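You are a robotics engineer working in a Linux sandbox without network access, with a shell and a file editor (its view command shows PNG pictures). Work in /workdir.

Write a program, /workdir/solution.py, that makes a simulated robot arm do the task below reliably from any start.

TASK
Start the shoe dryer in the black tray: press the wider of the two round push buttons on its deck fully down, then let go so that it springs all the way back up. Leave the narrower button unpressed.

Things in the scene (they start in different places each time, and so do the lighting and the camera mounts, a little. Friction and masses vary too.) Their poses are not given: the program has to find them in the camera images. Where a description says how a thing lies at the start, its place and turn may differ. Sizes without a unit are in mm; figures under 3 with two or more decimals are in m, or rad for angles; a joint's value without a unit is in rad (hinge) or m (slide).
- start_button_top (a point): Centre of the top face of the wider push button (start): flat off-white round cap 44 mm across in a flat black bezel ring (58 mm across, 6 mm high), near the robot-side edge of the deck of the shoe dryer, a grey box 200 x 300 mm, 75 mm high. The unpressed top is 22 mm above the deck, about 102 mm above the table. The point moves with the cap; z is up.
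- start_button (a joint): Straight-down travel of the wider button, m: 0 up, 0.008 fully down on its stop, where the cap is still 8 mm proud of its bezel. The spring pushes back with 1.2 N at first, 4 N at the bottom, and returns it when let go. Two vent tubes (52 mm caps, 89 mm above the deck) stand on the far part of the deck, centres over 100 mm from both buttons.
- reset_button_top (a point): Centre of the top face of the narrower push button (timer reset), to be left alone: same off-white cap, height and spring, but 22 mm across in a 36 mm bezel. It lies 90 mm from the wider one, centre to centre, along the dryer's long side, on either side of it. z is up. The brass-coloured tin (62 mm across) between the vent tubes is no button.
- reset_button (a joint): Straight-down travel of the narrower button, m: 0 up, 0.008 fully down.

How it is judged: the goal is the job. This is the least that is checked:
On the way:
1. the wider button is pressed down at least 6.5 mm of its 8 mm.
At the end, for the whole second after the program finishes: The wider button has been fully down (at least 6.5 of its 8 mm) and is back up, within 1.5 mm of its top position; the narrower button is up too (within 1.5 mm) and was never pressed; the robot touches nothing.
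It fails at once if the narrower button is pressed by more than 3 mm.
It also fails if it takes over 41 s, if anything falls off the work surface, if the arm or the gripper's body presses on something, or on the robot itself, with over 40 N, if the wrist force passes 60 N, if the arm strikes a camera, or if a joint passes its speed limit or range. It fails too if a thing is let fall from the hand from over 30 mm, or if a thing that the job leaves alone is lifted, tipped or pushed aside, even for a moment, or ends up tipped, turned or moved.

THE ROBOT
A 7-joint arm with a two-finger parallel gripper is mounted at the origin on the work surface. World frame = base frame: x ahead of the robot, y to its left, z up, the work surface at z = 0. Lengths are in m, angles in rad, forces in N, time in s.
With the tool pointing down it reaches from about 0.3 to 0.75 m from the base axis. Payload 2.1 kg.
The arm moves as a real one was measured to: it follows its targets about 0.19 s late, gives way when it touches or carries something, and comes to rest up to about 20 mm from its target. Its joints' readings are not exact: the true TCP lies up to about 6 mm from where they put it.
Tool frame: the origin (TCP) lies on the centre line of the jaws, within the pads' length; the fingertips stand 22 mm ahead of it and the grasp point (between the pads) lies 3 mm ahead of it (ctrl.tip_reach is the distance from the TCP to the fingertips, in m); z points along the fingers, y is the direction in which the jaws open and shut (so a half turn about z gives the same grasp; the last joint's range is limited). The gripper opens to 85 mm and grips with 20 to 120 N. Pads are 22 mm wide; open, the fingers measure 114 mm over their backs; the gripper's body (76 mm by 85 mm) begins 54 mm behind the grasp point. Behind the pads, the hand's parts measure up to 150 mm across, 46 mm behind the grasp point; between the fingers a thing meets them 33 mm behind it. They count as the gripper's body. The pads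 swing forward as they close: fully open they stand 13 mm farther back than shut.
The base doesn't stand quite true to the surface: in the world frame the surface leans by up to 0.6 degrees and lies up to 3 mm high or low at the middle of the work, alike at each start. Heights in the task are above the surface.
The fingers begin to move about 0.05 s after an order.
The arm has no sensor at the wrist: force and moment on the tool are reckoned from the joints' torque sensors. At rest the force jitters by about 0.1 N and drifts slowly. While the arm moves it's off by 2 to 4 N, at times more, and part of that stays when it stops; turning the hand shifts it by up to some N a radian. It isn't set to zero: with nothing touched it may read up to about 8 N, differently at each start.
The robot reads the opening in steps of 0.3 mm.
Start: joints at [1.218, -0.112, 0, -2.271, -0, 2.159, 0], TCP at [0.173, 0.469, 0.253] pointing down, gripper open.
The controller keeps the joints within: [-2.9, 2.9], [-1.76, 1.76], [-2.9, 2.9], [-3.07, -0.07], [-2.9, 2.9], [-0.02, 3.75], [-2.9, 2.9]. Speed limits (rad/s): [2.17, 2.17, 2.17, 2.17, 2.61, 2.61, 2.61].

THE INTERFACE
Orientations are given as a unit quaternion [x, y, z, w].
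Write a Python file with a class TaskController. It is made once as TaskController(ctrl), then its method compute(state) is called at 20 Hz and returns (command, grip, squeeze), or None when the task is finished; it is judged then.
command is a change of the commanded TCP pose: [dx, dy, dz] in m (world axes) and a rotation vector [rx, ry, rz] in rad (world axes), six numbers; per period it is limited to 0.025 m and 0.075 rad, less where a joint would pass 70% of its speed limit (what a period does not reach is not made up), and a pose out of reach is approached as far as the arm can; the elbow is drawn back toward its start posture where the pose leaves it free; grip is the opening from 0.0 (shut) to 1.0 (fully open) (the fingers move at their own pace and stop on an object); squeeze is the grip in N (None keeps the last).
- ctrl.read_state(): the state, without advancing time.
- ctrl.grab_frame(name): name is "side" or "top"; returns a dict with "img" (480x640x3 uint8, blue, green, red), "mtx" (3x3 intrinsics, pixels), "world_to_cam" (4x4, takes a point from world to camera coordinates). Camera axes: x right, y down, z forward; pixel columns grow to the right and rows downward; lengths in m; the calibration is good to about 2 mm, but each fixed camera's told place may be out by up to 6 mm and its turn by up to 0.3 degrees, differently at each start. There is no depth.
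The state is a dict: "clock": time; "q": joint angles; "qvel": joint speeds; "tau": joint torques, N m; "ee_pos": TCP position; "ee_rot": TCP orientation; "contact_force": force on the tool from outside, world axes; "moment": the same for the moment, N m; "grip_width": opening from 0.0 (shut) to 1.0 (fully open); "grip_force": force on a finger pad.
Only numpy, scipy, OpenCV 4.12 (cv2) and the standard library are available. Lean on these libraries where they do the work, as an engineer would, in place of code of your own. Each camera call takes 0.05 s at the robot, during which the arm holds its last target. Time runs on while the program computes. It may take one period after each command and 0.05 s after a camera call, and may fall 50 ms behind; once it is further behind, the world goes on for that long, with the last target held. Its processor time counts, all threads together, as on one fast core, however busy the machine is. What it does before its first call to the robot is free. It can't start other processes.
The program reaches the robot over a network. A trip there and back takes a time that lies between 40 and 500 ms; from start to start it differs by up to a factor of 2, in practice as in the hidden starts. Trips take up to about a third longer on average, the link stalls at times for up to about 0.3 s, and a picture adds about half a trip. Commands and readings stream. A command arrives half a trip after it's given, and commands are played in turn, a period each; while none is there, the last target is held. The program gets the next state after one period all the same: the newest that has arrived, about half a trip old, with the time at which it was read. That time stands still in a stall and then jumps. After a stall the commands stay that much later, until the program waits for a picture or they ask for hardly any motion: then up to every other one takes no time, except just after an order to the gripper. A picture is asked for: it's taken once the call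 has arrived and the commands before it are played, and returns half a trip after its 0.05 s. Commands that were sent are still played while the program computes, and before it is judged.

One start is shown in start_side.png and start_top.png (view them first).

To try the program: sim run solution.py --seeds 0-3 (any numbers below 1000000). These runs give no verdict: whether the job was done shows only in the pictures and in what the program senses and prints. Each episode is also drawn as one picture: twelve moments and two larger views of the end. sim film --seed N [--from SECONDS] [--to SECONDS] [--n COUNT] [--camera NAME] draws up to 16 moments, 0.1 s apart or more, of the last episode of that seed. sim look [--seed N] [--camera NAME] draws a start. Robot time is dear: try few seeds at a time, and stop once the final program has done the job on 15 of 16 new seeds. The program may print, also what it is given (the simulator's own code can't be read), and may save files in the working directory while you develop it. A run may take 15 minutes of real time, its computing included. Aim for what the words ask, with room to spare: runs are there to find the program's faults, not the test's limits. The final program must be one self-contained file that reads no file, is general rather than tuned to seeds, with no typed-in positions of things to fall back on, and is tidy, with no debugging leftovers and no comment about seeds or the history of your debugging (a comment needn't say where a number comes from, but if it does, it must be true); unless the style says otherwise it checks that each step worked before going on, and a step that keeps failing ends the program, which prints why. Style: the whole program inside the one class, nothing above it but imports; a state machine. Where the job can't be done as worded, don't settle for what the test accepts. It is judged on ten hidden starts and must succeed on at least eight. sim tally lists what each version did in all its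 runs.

View /workdir/start_side.png

View /workdir/start_top.png

```bash
cd /workdir; ls -la; sim --help; sim run --help; sim look --help; sim film --help; python3 -V
```

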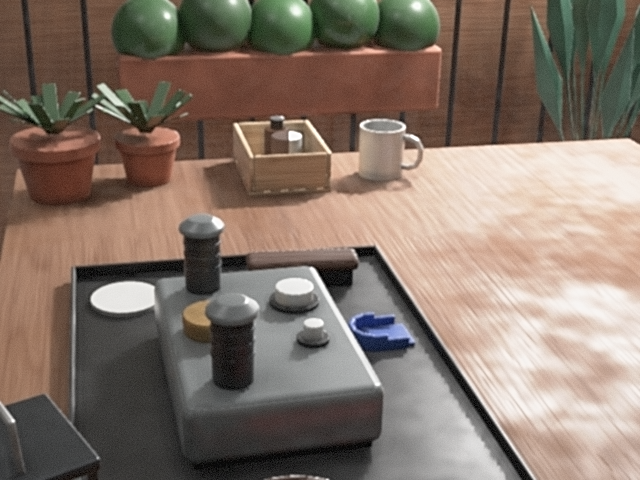

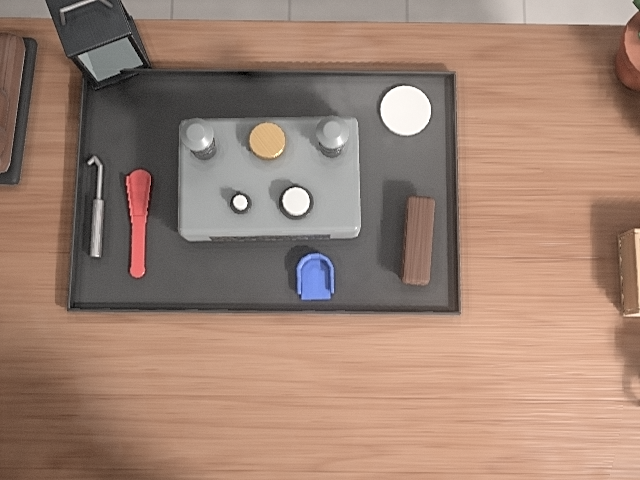

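```text
total 864
drwxr-xr-x  3 agent agent   4096 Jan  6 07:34 .
drwxr-xr-x 23 root  root    4096 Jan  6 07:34 ..
drwxr-xr-x  2 agent agent   4096 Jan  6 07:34 pics
-rw-r--r--  1 agent agent 482344 Jan  1  1970 start_side.png
-rw-r--r--  1 agent agent 388479 Jan  1  1970 start_top.png
usage: sim [-h] {run,look,film,tally} ...

positional arguments:
  {run,look,film,tally}

options:
  -h, --help            show this help message and exit
usage: sim run [-h] [--seeds SEEDS] [--film] program

positional arguments:
  program

options:
  -h, --help     show this help message and exit
  --seeds SEEDS
  --film
usage: sim look [-h] [--seed SEED] [--camera CAMERA]

options:
  -h, --help       show this help message and exit
  --seed SEED
  --camera CAMERA
usage: sim film [-h] [--seed SEED] [--from START] [--to STOP] [--n N]
                [--camera CAMERA]

options:
  -h, --help       show this help message and exit
  --seed SEED
  --from START
  --to STOP
  --n N
  --camera CAMERA
Python 3.13.15
```

```bash
cd /workdir; mkdir -p data; cat > cap.py <<'E'
import numpy as np, pickle, time, os
class TaskController:
    def __init__(s, ctrl):
        s.c=ctrl
        d={n:ctrl.grab_frame(n) for n in("top","side")}
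        d['state']=ctrl.read_state()
        pickle.dump(d,open('data/c%d.pkl'%len(os.listdir('data')),'wb'))
        np.set_printoptions(precision=4,suppress=True)
        print(d['state'],ctrl.tip_reach)
        for n in("top","side"): print(d[n]['mtx'],np.linalg.inv(d[n]['world_to_cam']))
    def compute(s,st): return None
E
sim run cap.py --seeds 0-1; ls data pics; sim look --seed 2; sim look --seed 3 --camera top
```

```text
seed 0: ran (1.62 s)
  peaks (forces smoothed over 0.04 s; joint_speed as a share of its limit): {'wrist_N': 0.05, 'joint_speed': 0.0}
  printed:
    {'clock': 0.275, 'q': array([ 1.218 , -0.1072,  0.    , -2.271 ,  0.    ,  2.1591,  0.    ]), 'qvel': array([ 0.0044, -0.0003,  0.0006, -0.0011,  0.0019, -0.0053,  0.0003]), 'tau': array([  0.6061, -27.8842,   0.4768,  23.1182,   0.7601,   2.4025,
            -0.0945]), 'ee_pos': array([0.1726, 0.4688, 0.251 ]), 'ee_rot': array([ 0.8202,  0.572 , -0.0019,  0.0013]), 'contact_force': array([ 1.2243,  1.087 , -1.8582]), 'moment': array([ 0.13  , -0.2809, -0.0789]), 'grip_force': 0.0, 'grip_width': 1.0014754098360654} 0.022
    [[736.1554   0.     325.4344]
     [  0.     736.1554 240.8764]
     [  0.       0.       1.    ]] [[-0.0262 -0.9783  0.2056  0.3109]
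     [-0.9997  0.0264 -0.0021 -0.0262]
     [-0.0034 -0.2056 -0.9786  1.2478]
     [ 0.      0.      0.      1.    ]]
    [[985.7953   0.     316.7625]
     [  0.     985.7953 257.0156]
     [  0.       0.       1.    ]] [[-0.974   0.0775 -0.2131  0.7926]
     [ 0.2263  0.391  -0.8922  0.9947]
     [ 0.0142 -0.9171 -0.3983  0.5844]
     [ 0.      0.      0.      1.    ]]
seed 1: ran (1.53 s)
  peaks (forces smoothed over 0.04 s; joint_speed as a share of its limit): {'wrist_N': 0.05, 'joint_speed': 0.0}
  printed:
    {'clock': 0.2083, 'q': array([ 1.218 , -0.1072,  0.    , -2.271 , -0.    ,  2.1591,  0.    ]), 'qvel': array([ 0.0019,  0.0001, -0.0017, -0.0002,  0.0015,  0.0015,  0.0014]), 'tau': array([  0.4583, -27.2905,   0.3683,  23.6747,   0.552 ,   2.9653,
            -0.0704]), 'ee_pos': array([0.1726, 0.4688, 0.251 ]), 'ee_rot': array([ 0.8202,  0.572 , -0.0019,  0.0014]), 'contact_force': array([-0.2292, -1.9771, -0.5123]), 'moment': array([-0.0784,  0.041 , -0.0801]), 'grip_force': 0.0, 'grip_width': 1.0014754098360654} 0.022
    [[736.1554   0.     325.4344]
     [  0.     736.1554 240.8764]
     [  0.       0.       1.    ]] [[-0.0408 -0.9761  0.2135  0.2932]
     [-0.9991  0.0421  0.0018 -0.0157]
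     [-0.0107 -0.2132 -0.9769  1.2688]
     [ 0.      0.      0.      1.    ]]
    [[985.7953   0.     316.7625]
     [  0.     985.7953 257.0156]
     [  0.       0.       1.    ]] [[-0.9686  0.1233 -0.2157  0.7921]
     [ 0.2472  0.3886 -0.8876  1.009 ]
     [-0.0256 -0.9131 -0.4069  0.5988]
     [ 0.      0.      0.      1.    ]]
2 run
data:
c0.pkl
c1.pkl

pics:
picture: /workdir/pics/look_1.png
picture: /workdir/pics/look_2.png
```

View /workdir/pics/look_1.png

```bash
cd /workdir; sim run cap.py --seeds 2-11 | grep -E "^seed"; ls pics; python3 -c "
import pickle,cv2,numpy as np
D=[pickle.load(open(f'data/c{i}.pkl','rb')) for i in range(12)]
for n in('top','side'):
  cv2.imwrite(n+'.png',np.vstack([np.hstack([D[r*3+c][n]['img'] for c in range(3)]) for r in range(4)]))
"
```

View /workdir/top.png

View /workdir/side.png

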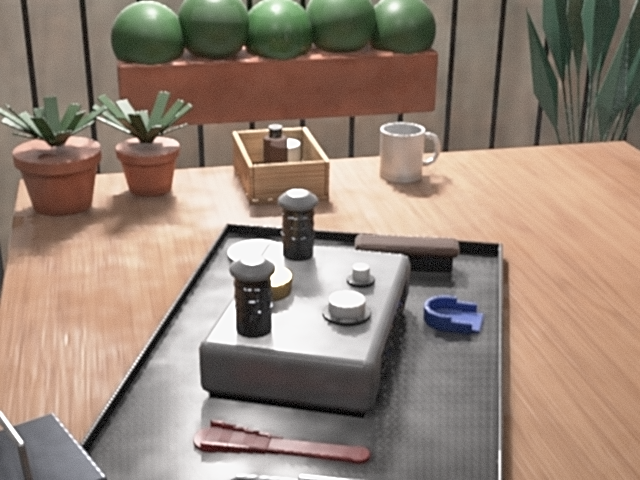

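```text
seed 2: ran (1.59 s)
seed 3: ran (1.52 s)
seed 4: ran (1.56 s)
seed 5: ran (1.55 s)
seed 6: ran (1.53 s)
seed 7: ran (1.57 s)
seed 8: ran (1.63 s)
seed 9: ran (1.63 s)
seed 10: ran (1.55 s)
seed 11: ran (1.57 s)
look_1.png
look_2.png
```

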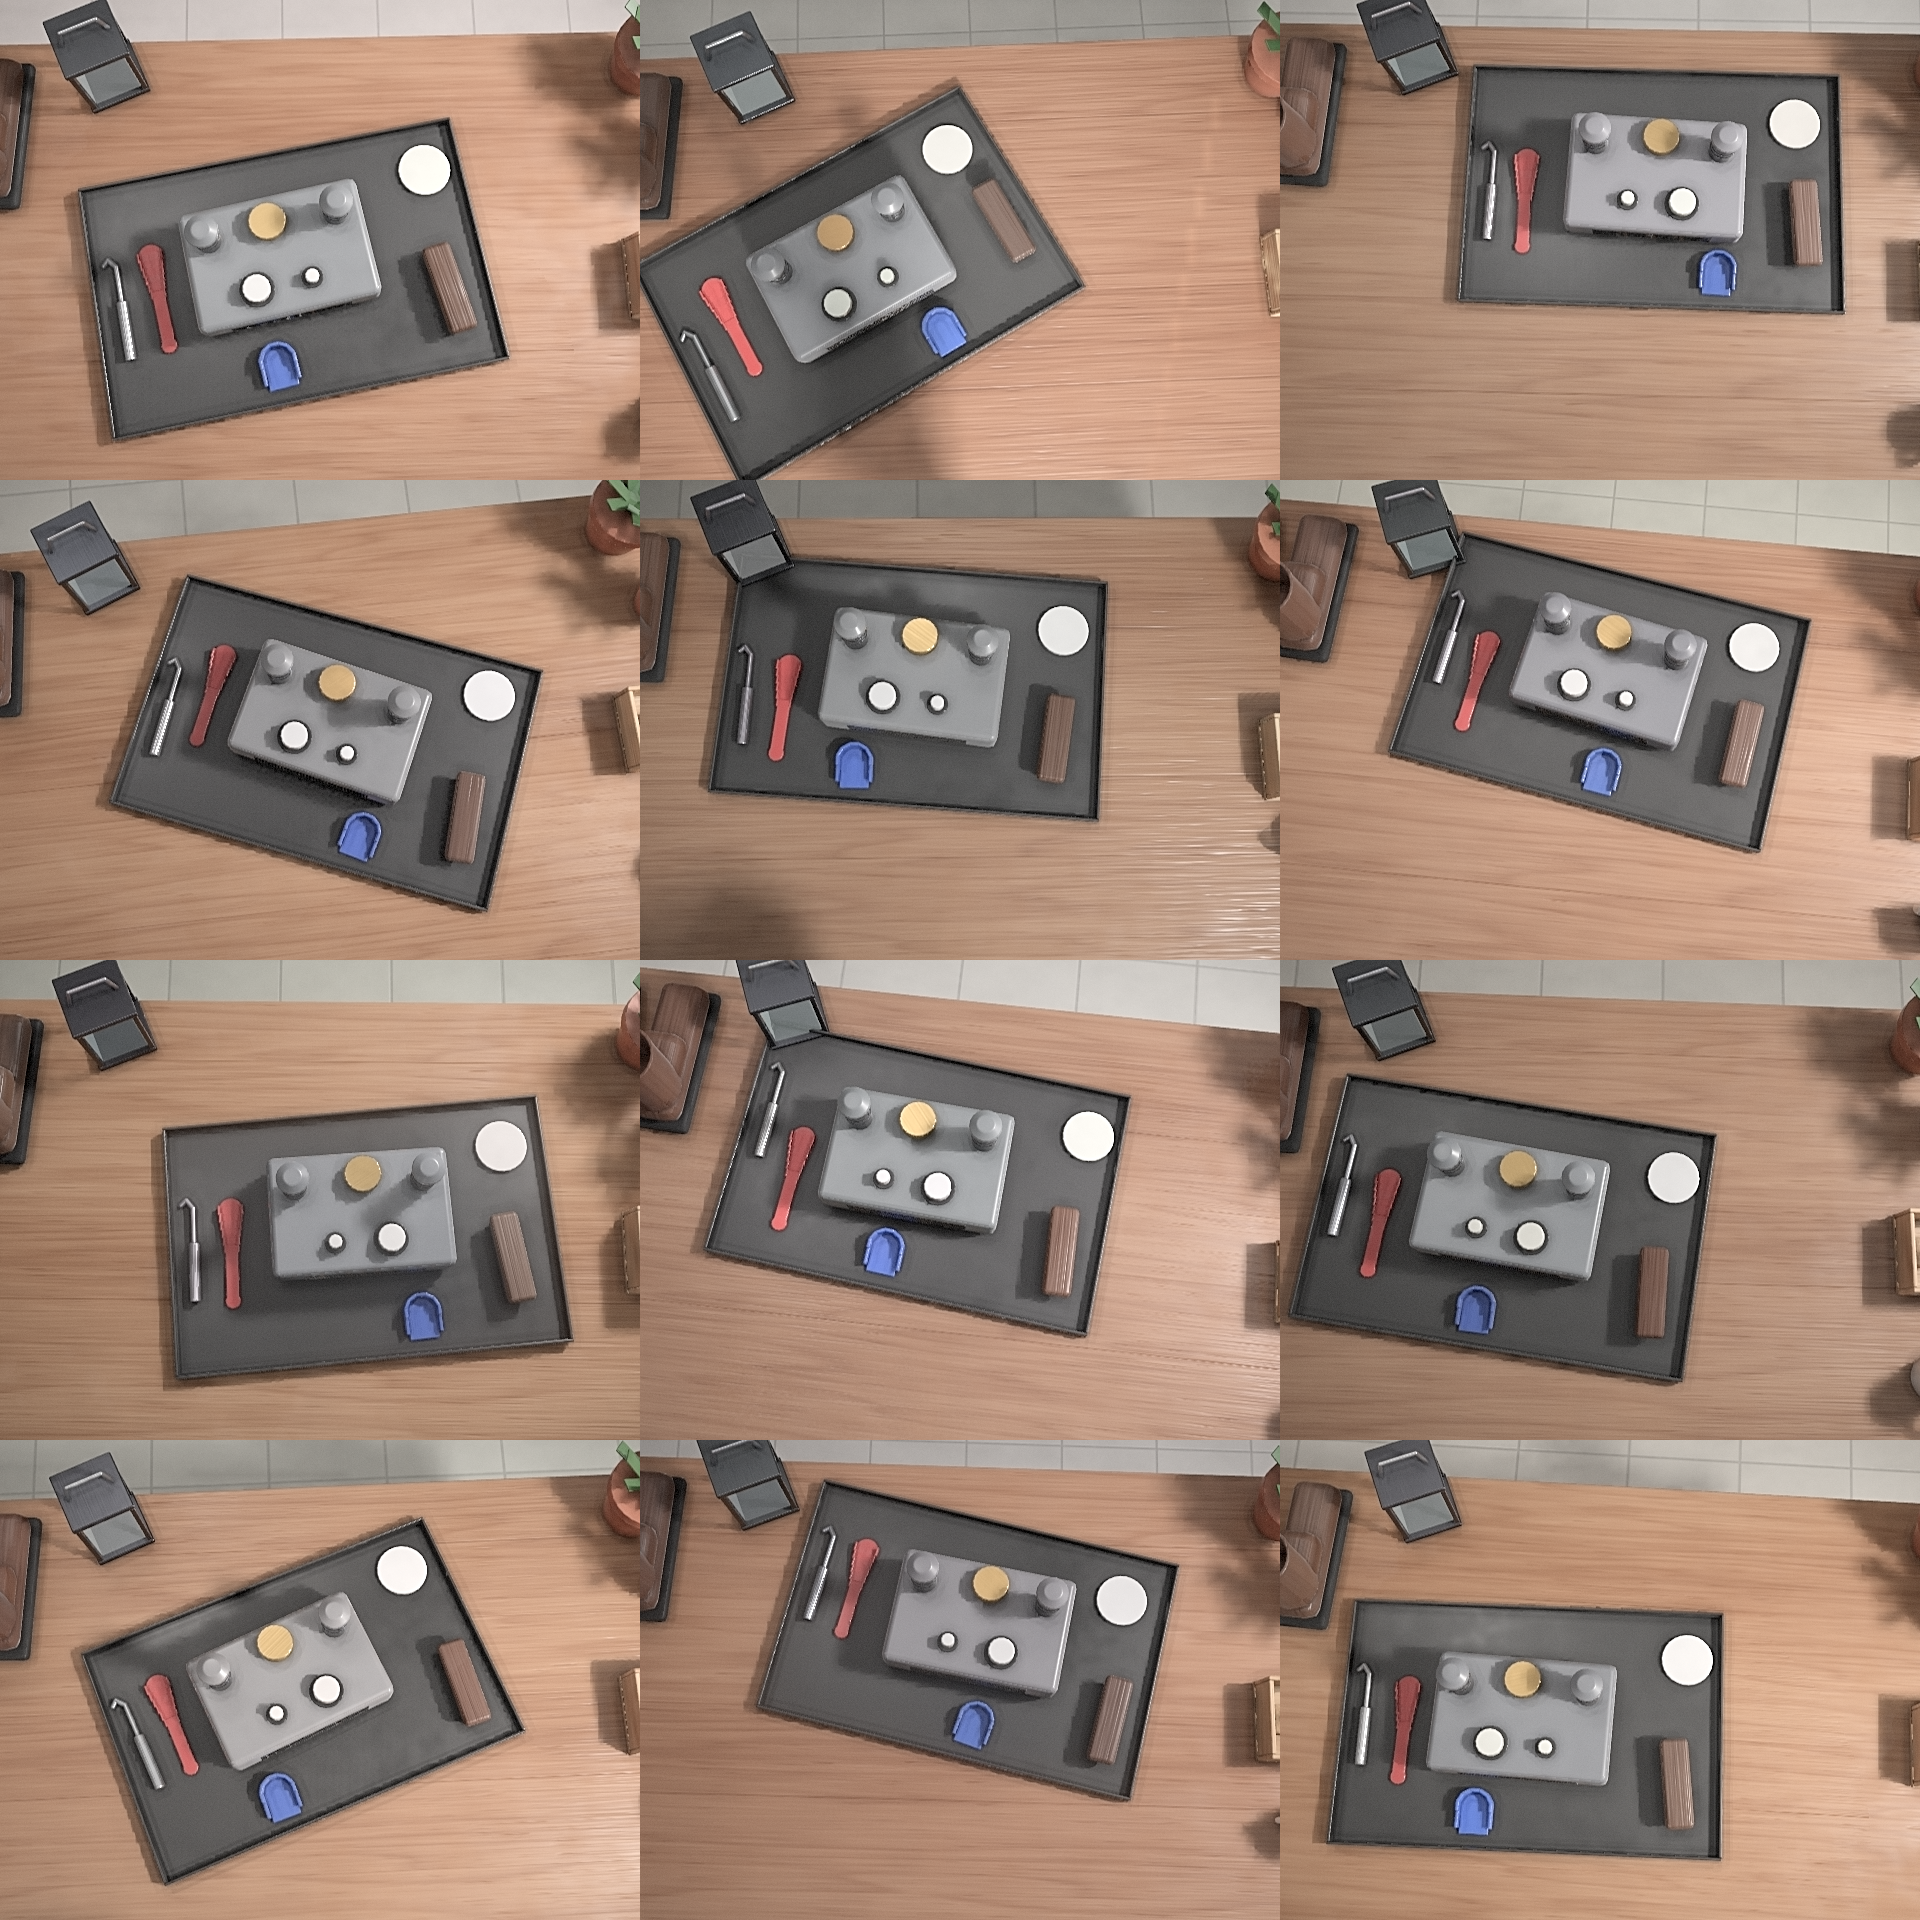

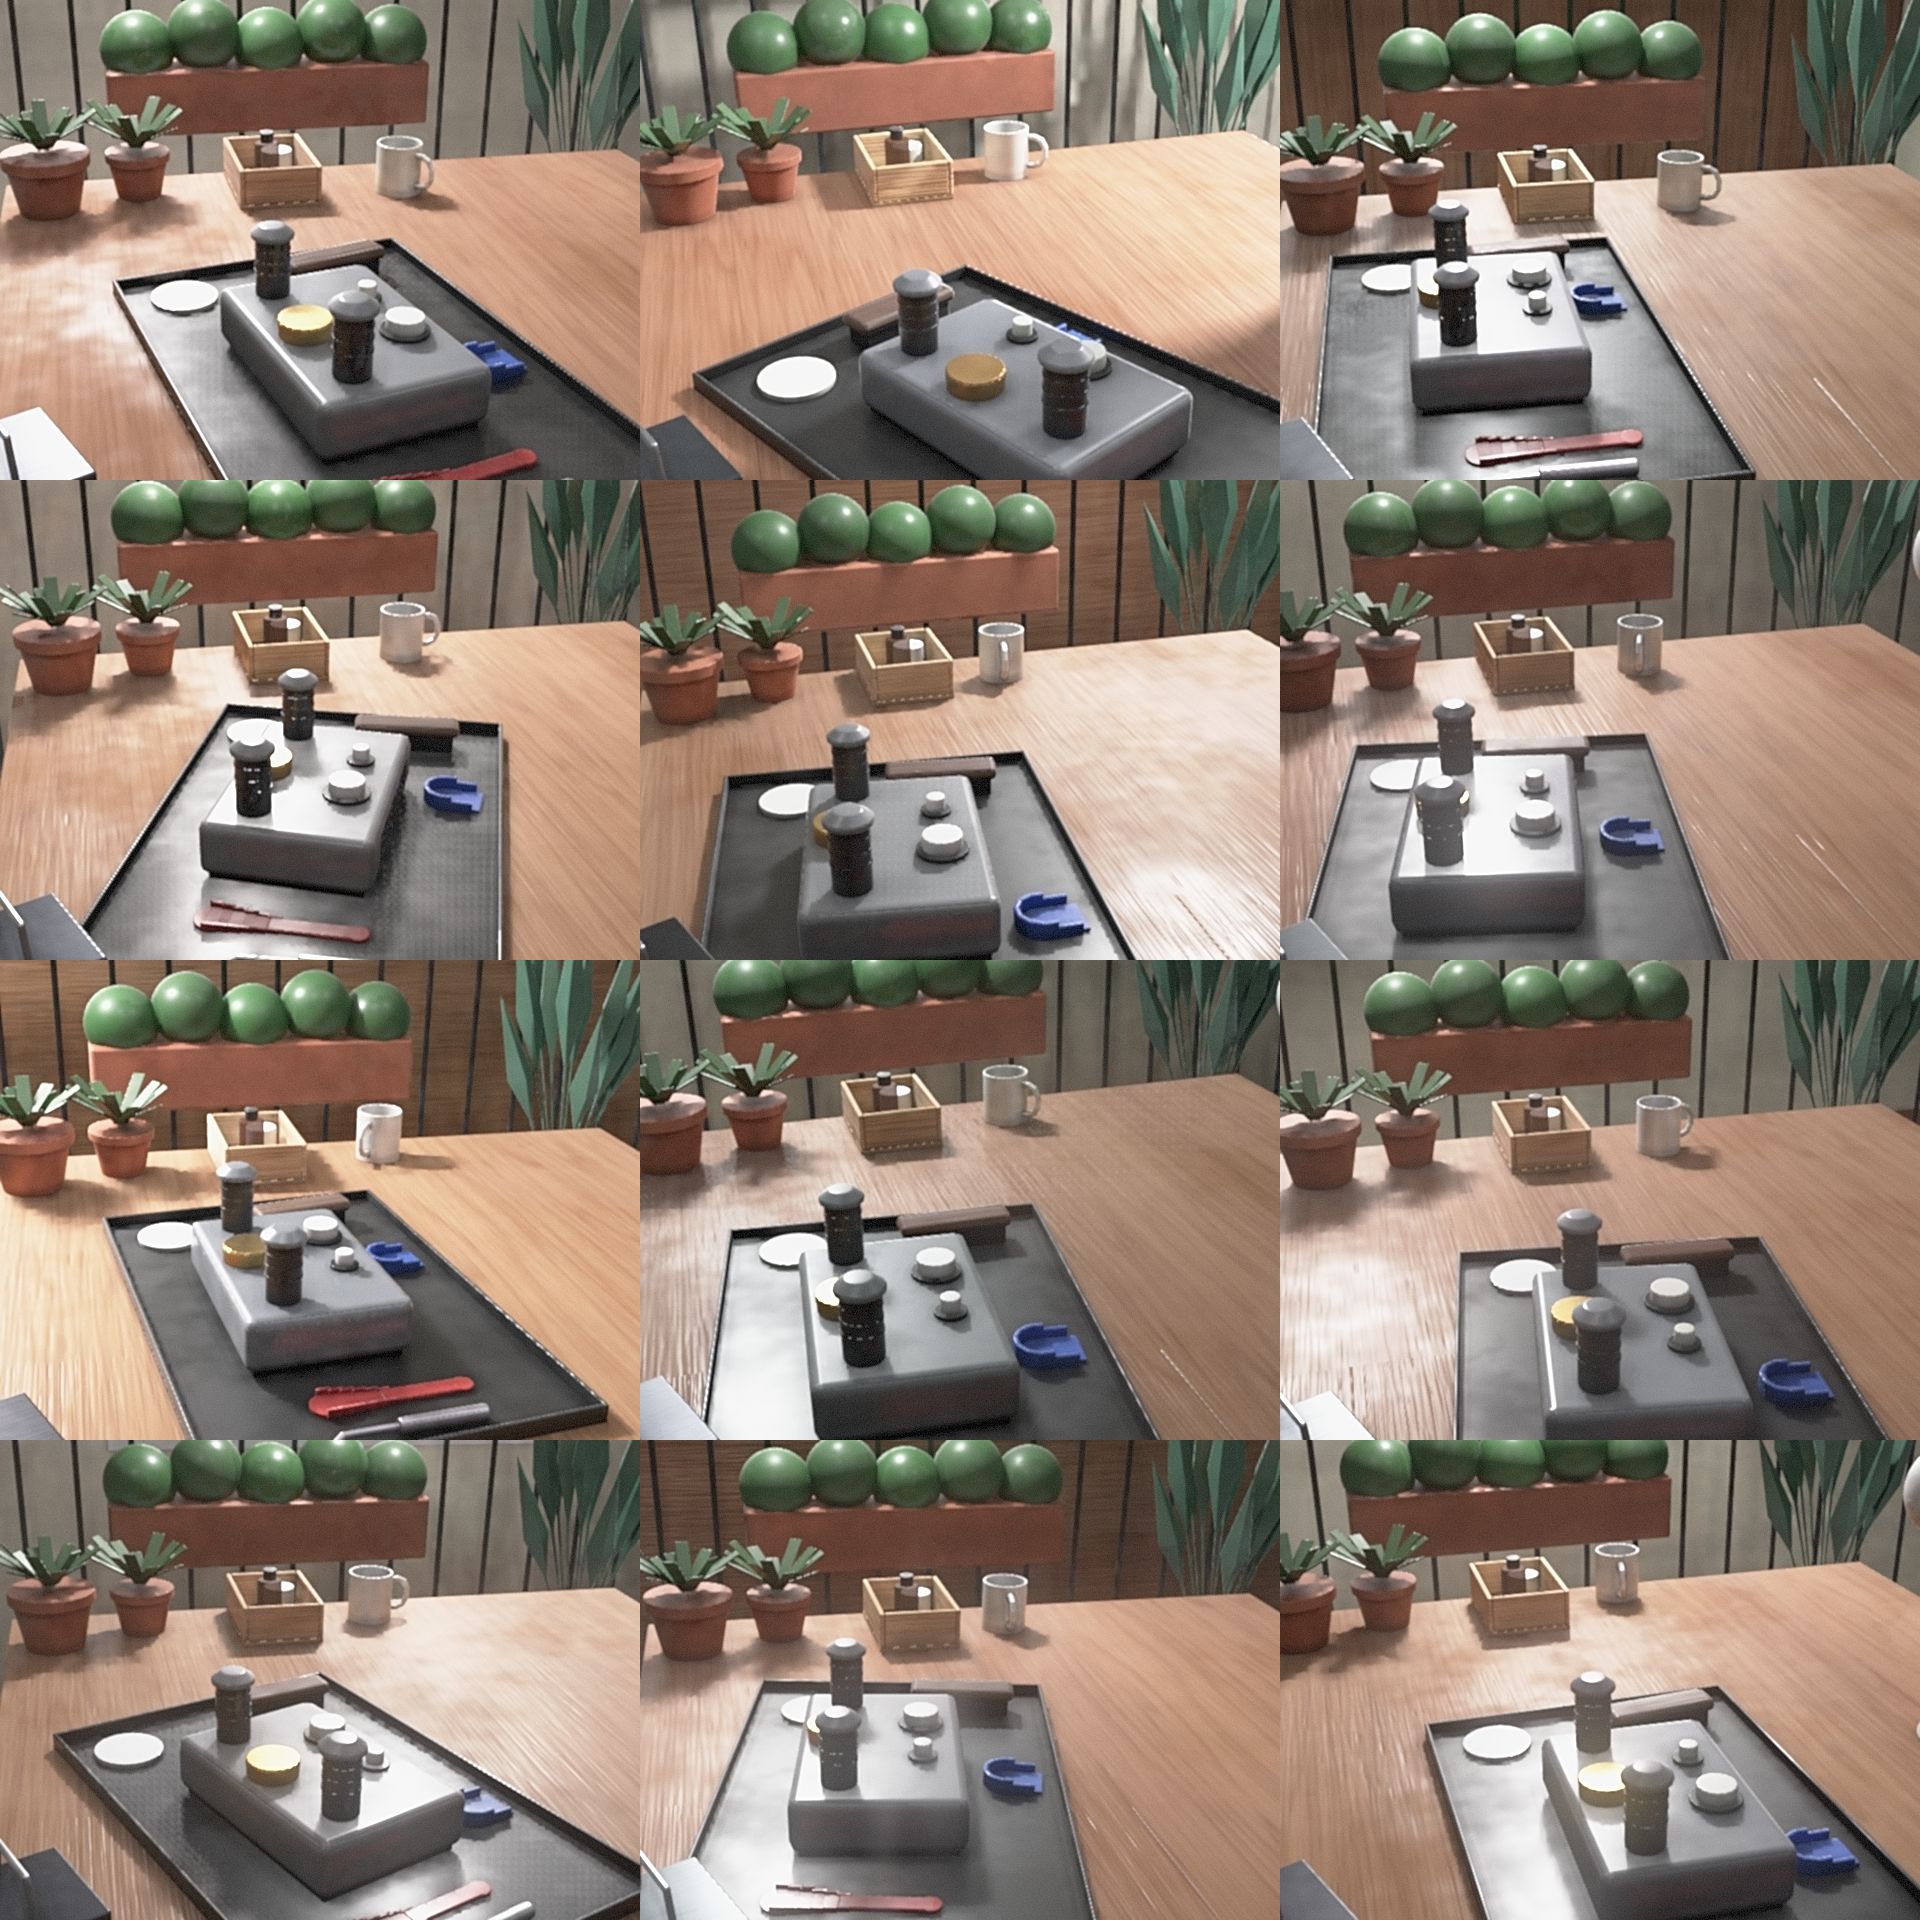

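```bash
cd /workdir; cat > solution.py <<'E'
import cv2
import numpy as np
from scipy.spatial.transform import Rotation


class TaskController:
    PERIOD = 0.05
    CAP_HEIGHT = 0.102
    WIDE = (0.022, 0.029)
    NARROW = (0.011, 0.018)
    SPACING = 0.090
    MAP_ORIGIN = np.array([0.20, -0.45])
    MAP_SIZE = (700, 900)
    MAP_STEP = 0.001

    def __init__(self, ctrl):
        self.ctrl = ctrl
        self.gen = self.run()
        self.log = []

    def plan_view(self, frame):
        cell_to_world = np.array([[self.MAP_STEP, 0, self.MAP_ORIGIN[0]],
                                  [0, self.MAP_STEP, self.MAP_ORIGIN[1]],
                                  [0, 0, self.CAP_HEIGHT],
                                  [0, 0, 1]])
        cell_to_pixel = frame["mtx"] @ frame["world_to_cam"][:3] @ cell_to_world
        return cv2.warpPerspective(frame["img"].min(axis=2), cell_to_pixel, self.MAP_SIZE,
                                   flags=cv2.INTER_LINEAR | cv2.WARP_INVERSE_MAP)

    def candidates(self, view, camera, radii):
        cap, bezel = np.array(radii) / self.MAP_STEP
        half = int(bezel) + 6
        radius = np.hypot(*np.mgrid[-half:half + 1, -half:half + 1])
        template = np.select([radius < cap, radius < bezel], [230, 40], 130).astype(np.uint8)
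        score = cv2.matchTemplate(view, cv2.GaussianBlur(template, (0, 0), 1.5), cv2.TM_CCOEFF_NORMED)
        found = []
        for _ in range(5):
            _, best, _, cell = cv2.minMaxLoc(score)
            found.append((best, self.MAP_ORIGIN + (np.array(cell) + half) * self.MAP_STEP))
            cv2.circle(score, cell, half, -1, -1)
        return found
E
cat > t.py <<'E'
import pickle,numpy as np,cv2,time
from solution import TaskController as T
t=T.__new__(T); ims=[]
np.set_printoptions(precision=3,suppress=True)
for i in range(12):
    f=pickle.load(open(f'data/c{i}.pkl','rb'))['top']
    t0=time.process_time();v=t.plan_view(f); a=t.candidates(v,0,t.WIDE); b=t.candidates(v,0,t.NARROW)
    print(i,[round(x[0],2) for x in a],[round(x[0],2) for x in b],a[0][1],round(np.linalg.norm(a[0][1]-b[0][1]),4),round(time.process_time()-t0,3))
    v=cv2.cvtColor(v,8)
    for p in(a[0][1],b[0][1]):
        c=np.round((p-t.MAP_ORIGIN)*1000).astype(int); v[c[1]-1:c[1]+2,c[0]-1:c[0]+2]=(0,0,255)
    c=np.round(((a[0][1]+b[0][1])/2-t.MAP_ORIGIN)*1000).astype(int)
    ims.append(cv2.resize(v[c[1]-100:c[1]+100,c[0]-60:c[0]+60],None,fx=2,fy=2))
cv2.imwrite('o.png',np.vstack([np.hstack(ims[:6]),np.hstack(ims[6:])]))
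E
python3 t.py
```

View /workdir/o.png

```text
0 [0.93, 0.55, 0.49, 0.47, 0.44] [0.88, 0.47, 0.45, 0.45, 0.41] [0.479 0.082] 0.0898 0.131
1 [0.94, 0.57, 0.54, 0.53, 0.49] [0.93, 0.54, 0.5, 0.41, 0.39] [0.456 0.195] 0.0899 0.043
2 [0.87, 0.54, 0.51, 0.49, 0.43] [0.84, 0.49, 0.47, 0.43, 0.37] [ 0.599 -0.126] 0.0901 0.041
3 [0.93, 0.51, 0.48, 0.48, 0.44] [0.88, 0.47, 0.44, 0.43, 0.39] [0.538 0.026] 0.0899 0.038
4 [0.93, 0.55, 0.52, 0.5, 0.43] [0.89, 0.49, 0.46, 0.43, 0.39] [0.586 0.109] 0.0899 0.037
5 [0.9, 0.56, 0.54, 0.48, 0.48] [0.84, 0.48, 0.47, 0.46, 0.38] [0.611 0.049] 0.09 0.038
6 [0.91, 0.56, 0.52, 0.41, 0.4] [0.86, 0.5, 0.49, 0.47, 0.43] [ 0.498 -0.136] 0.0904 0.039
7 [0.91, 0.55, 0.53, 0.48, 0.46] [0.85, 0.49, 0.49, 0.46, 0.43] [0.566 0.044] 0.0892 0.04
8 [0.92, 0.52, 0.48, 0.46, 0.44] [0.88, 0.6, 0.47, 0.46, 0.42] [0.49  0.082] 0.0899 0.038
9 [0.91, 0.57, 0.5, 0.45, 0.44] [0.92, 0.47, 0.45, 0.44, 0.41] [ 0.547 -0.022] 0.0905 0.041
10 [0.91, 0.54, 0.52, 0.5, 0.48] [0.87, 0.5, 0.47, 0.44, 0.43] [ 0.58  -0.089] 0.0894 0.041
11 [0.94, 0.55, 0.54, 0.44, 0.44] [0.92, 0.46, 0.45, 0.44, 0.43] [0.434 0.174] 0.09 0.043
```

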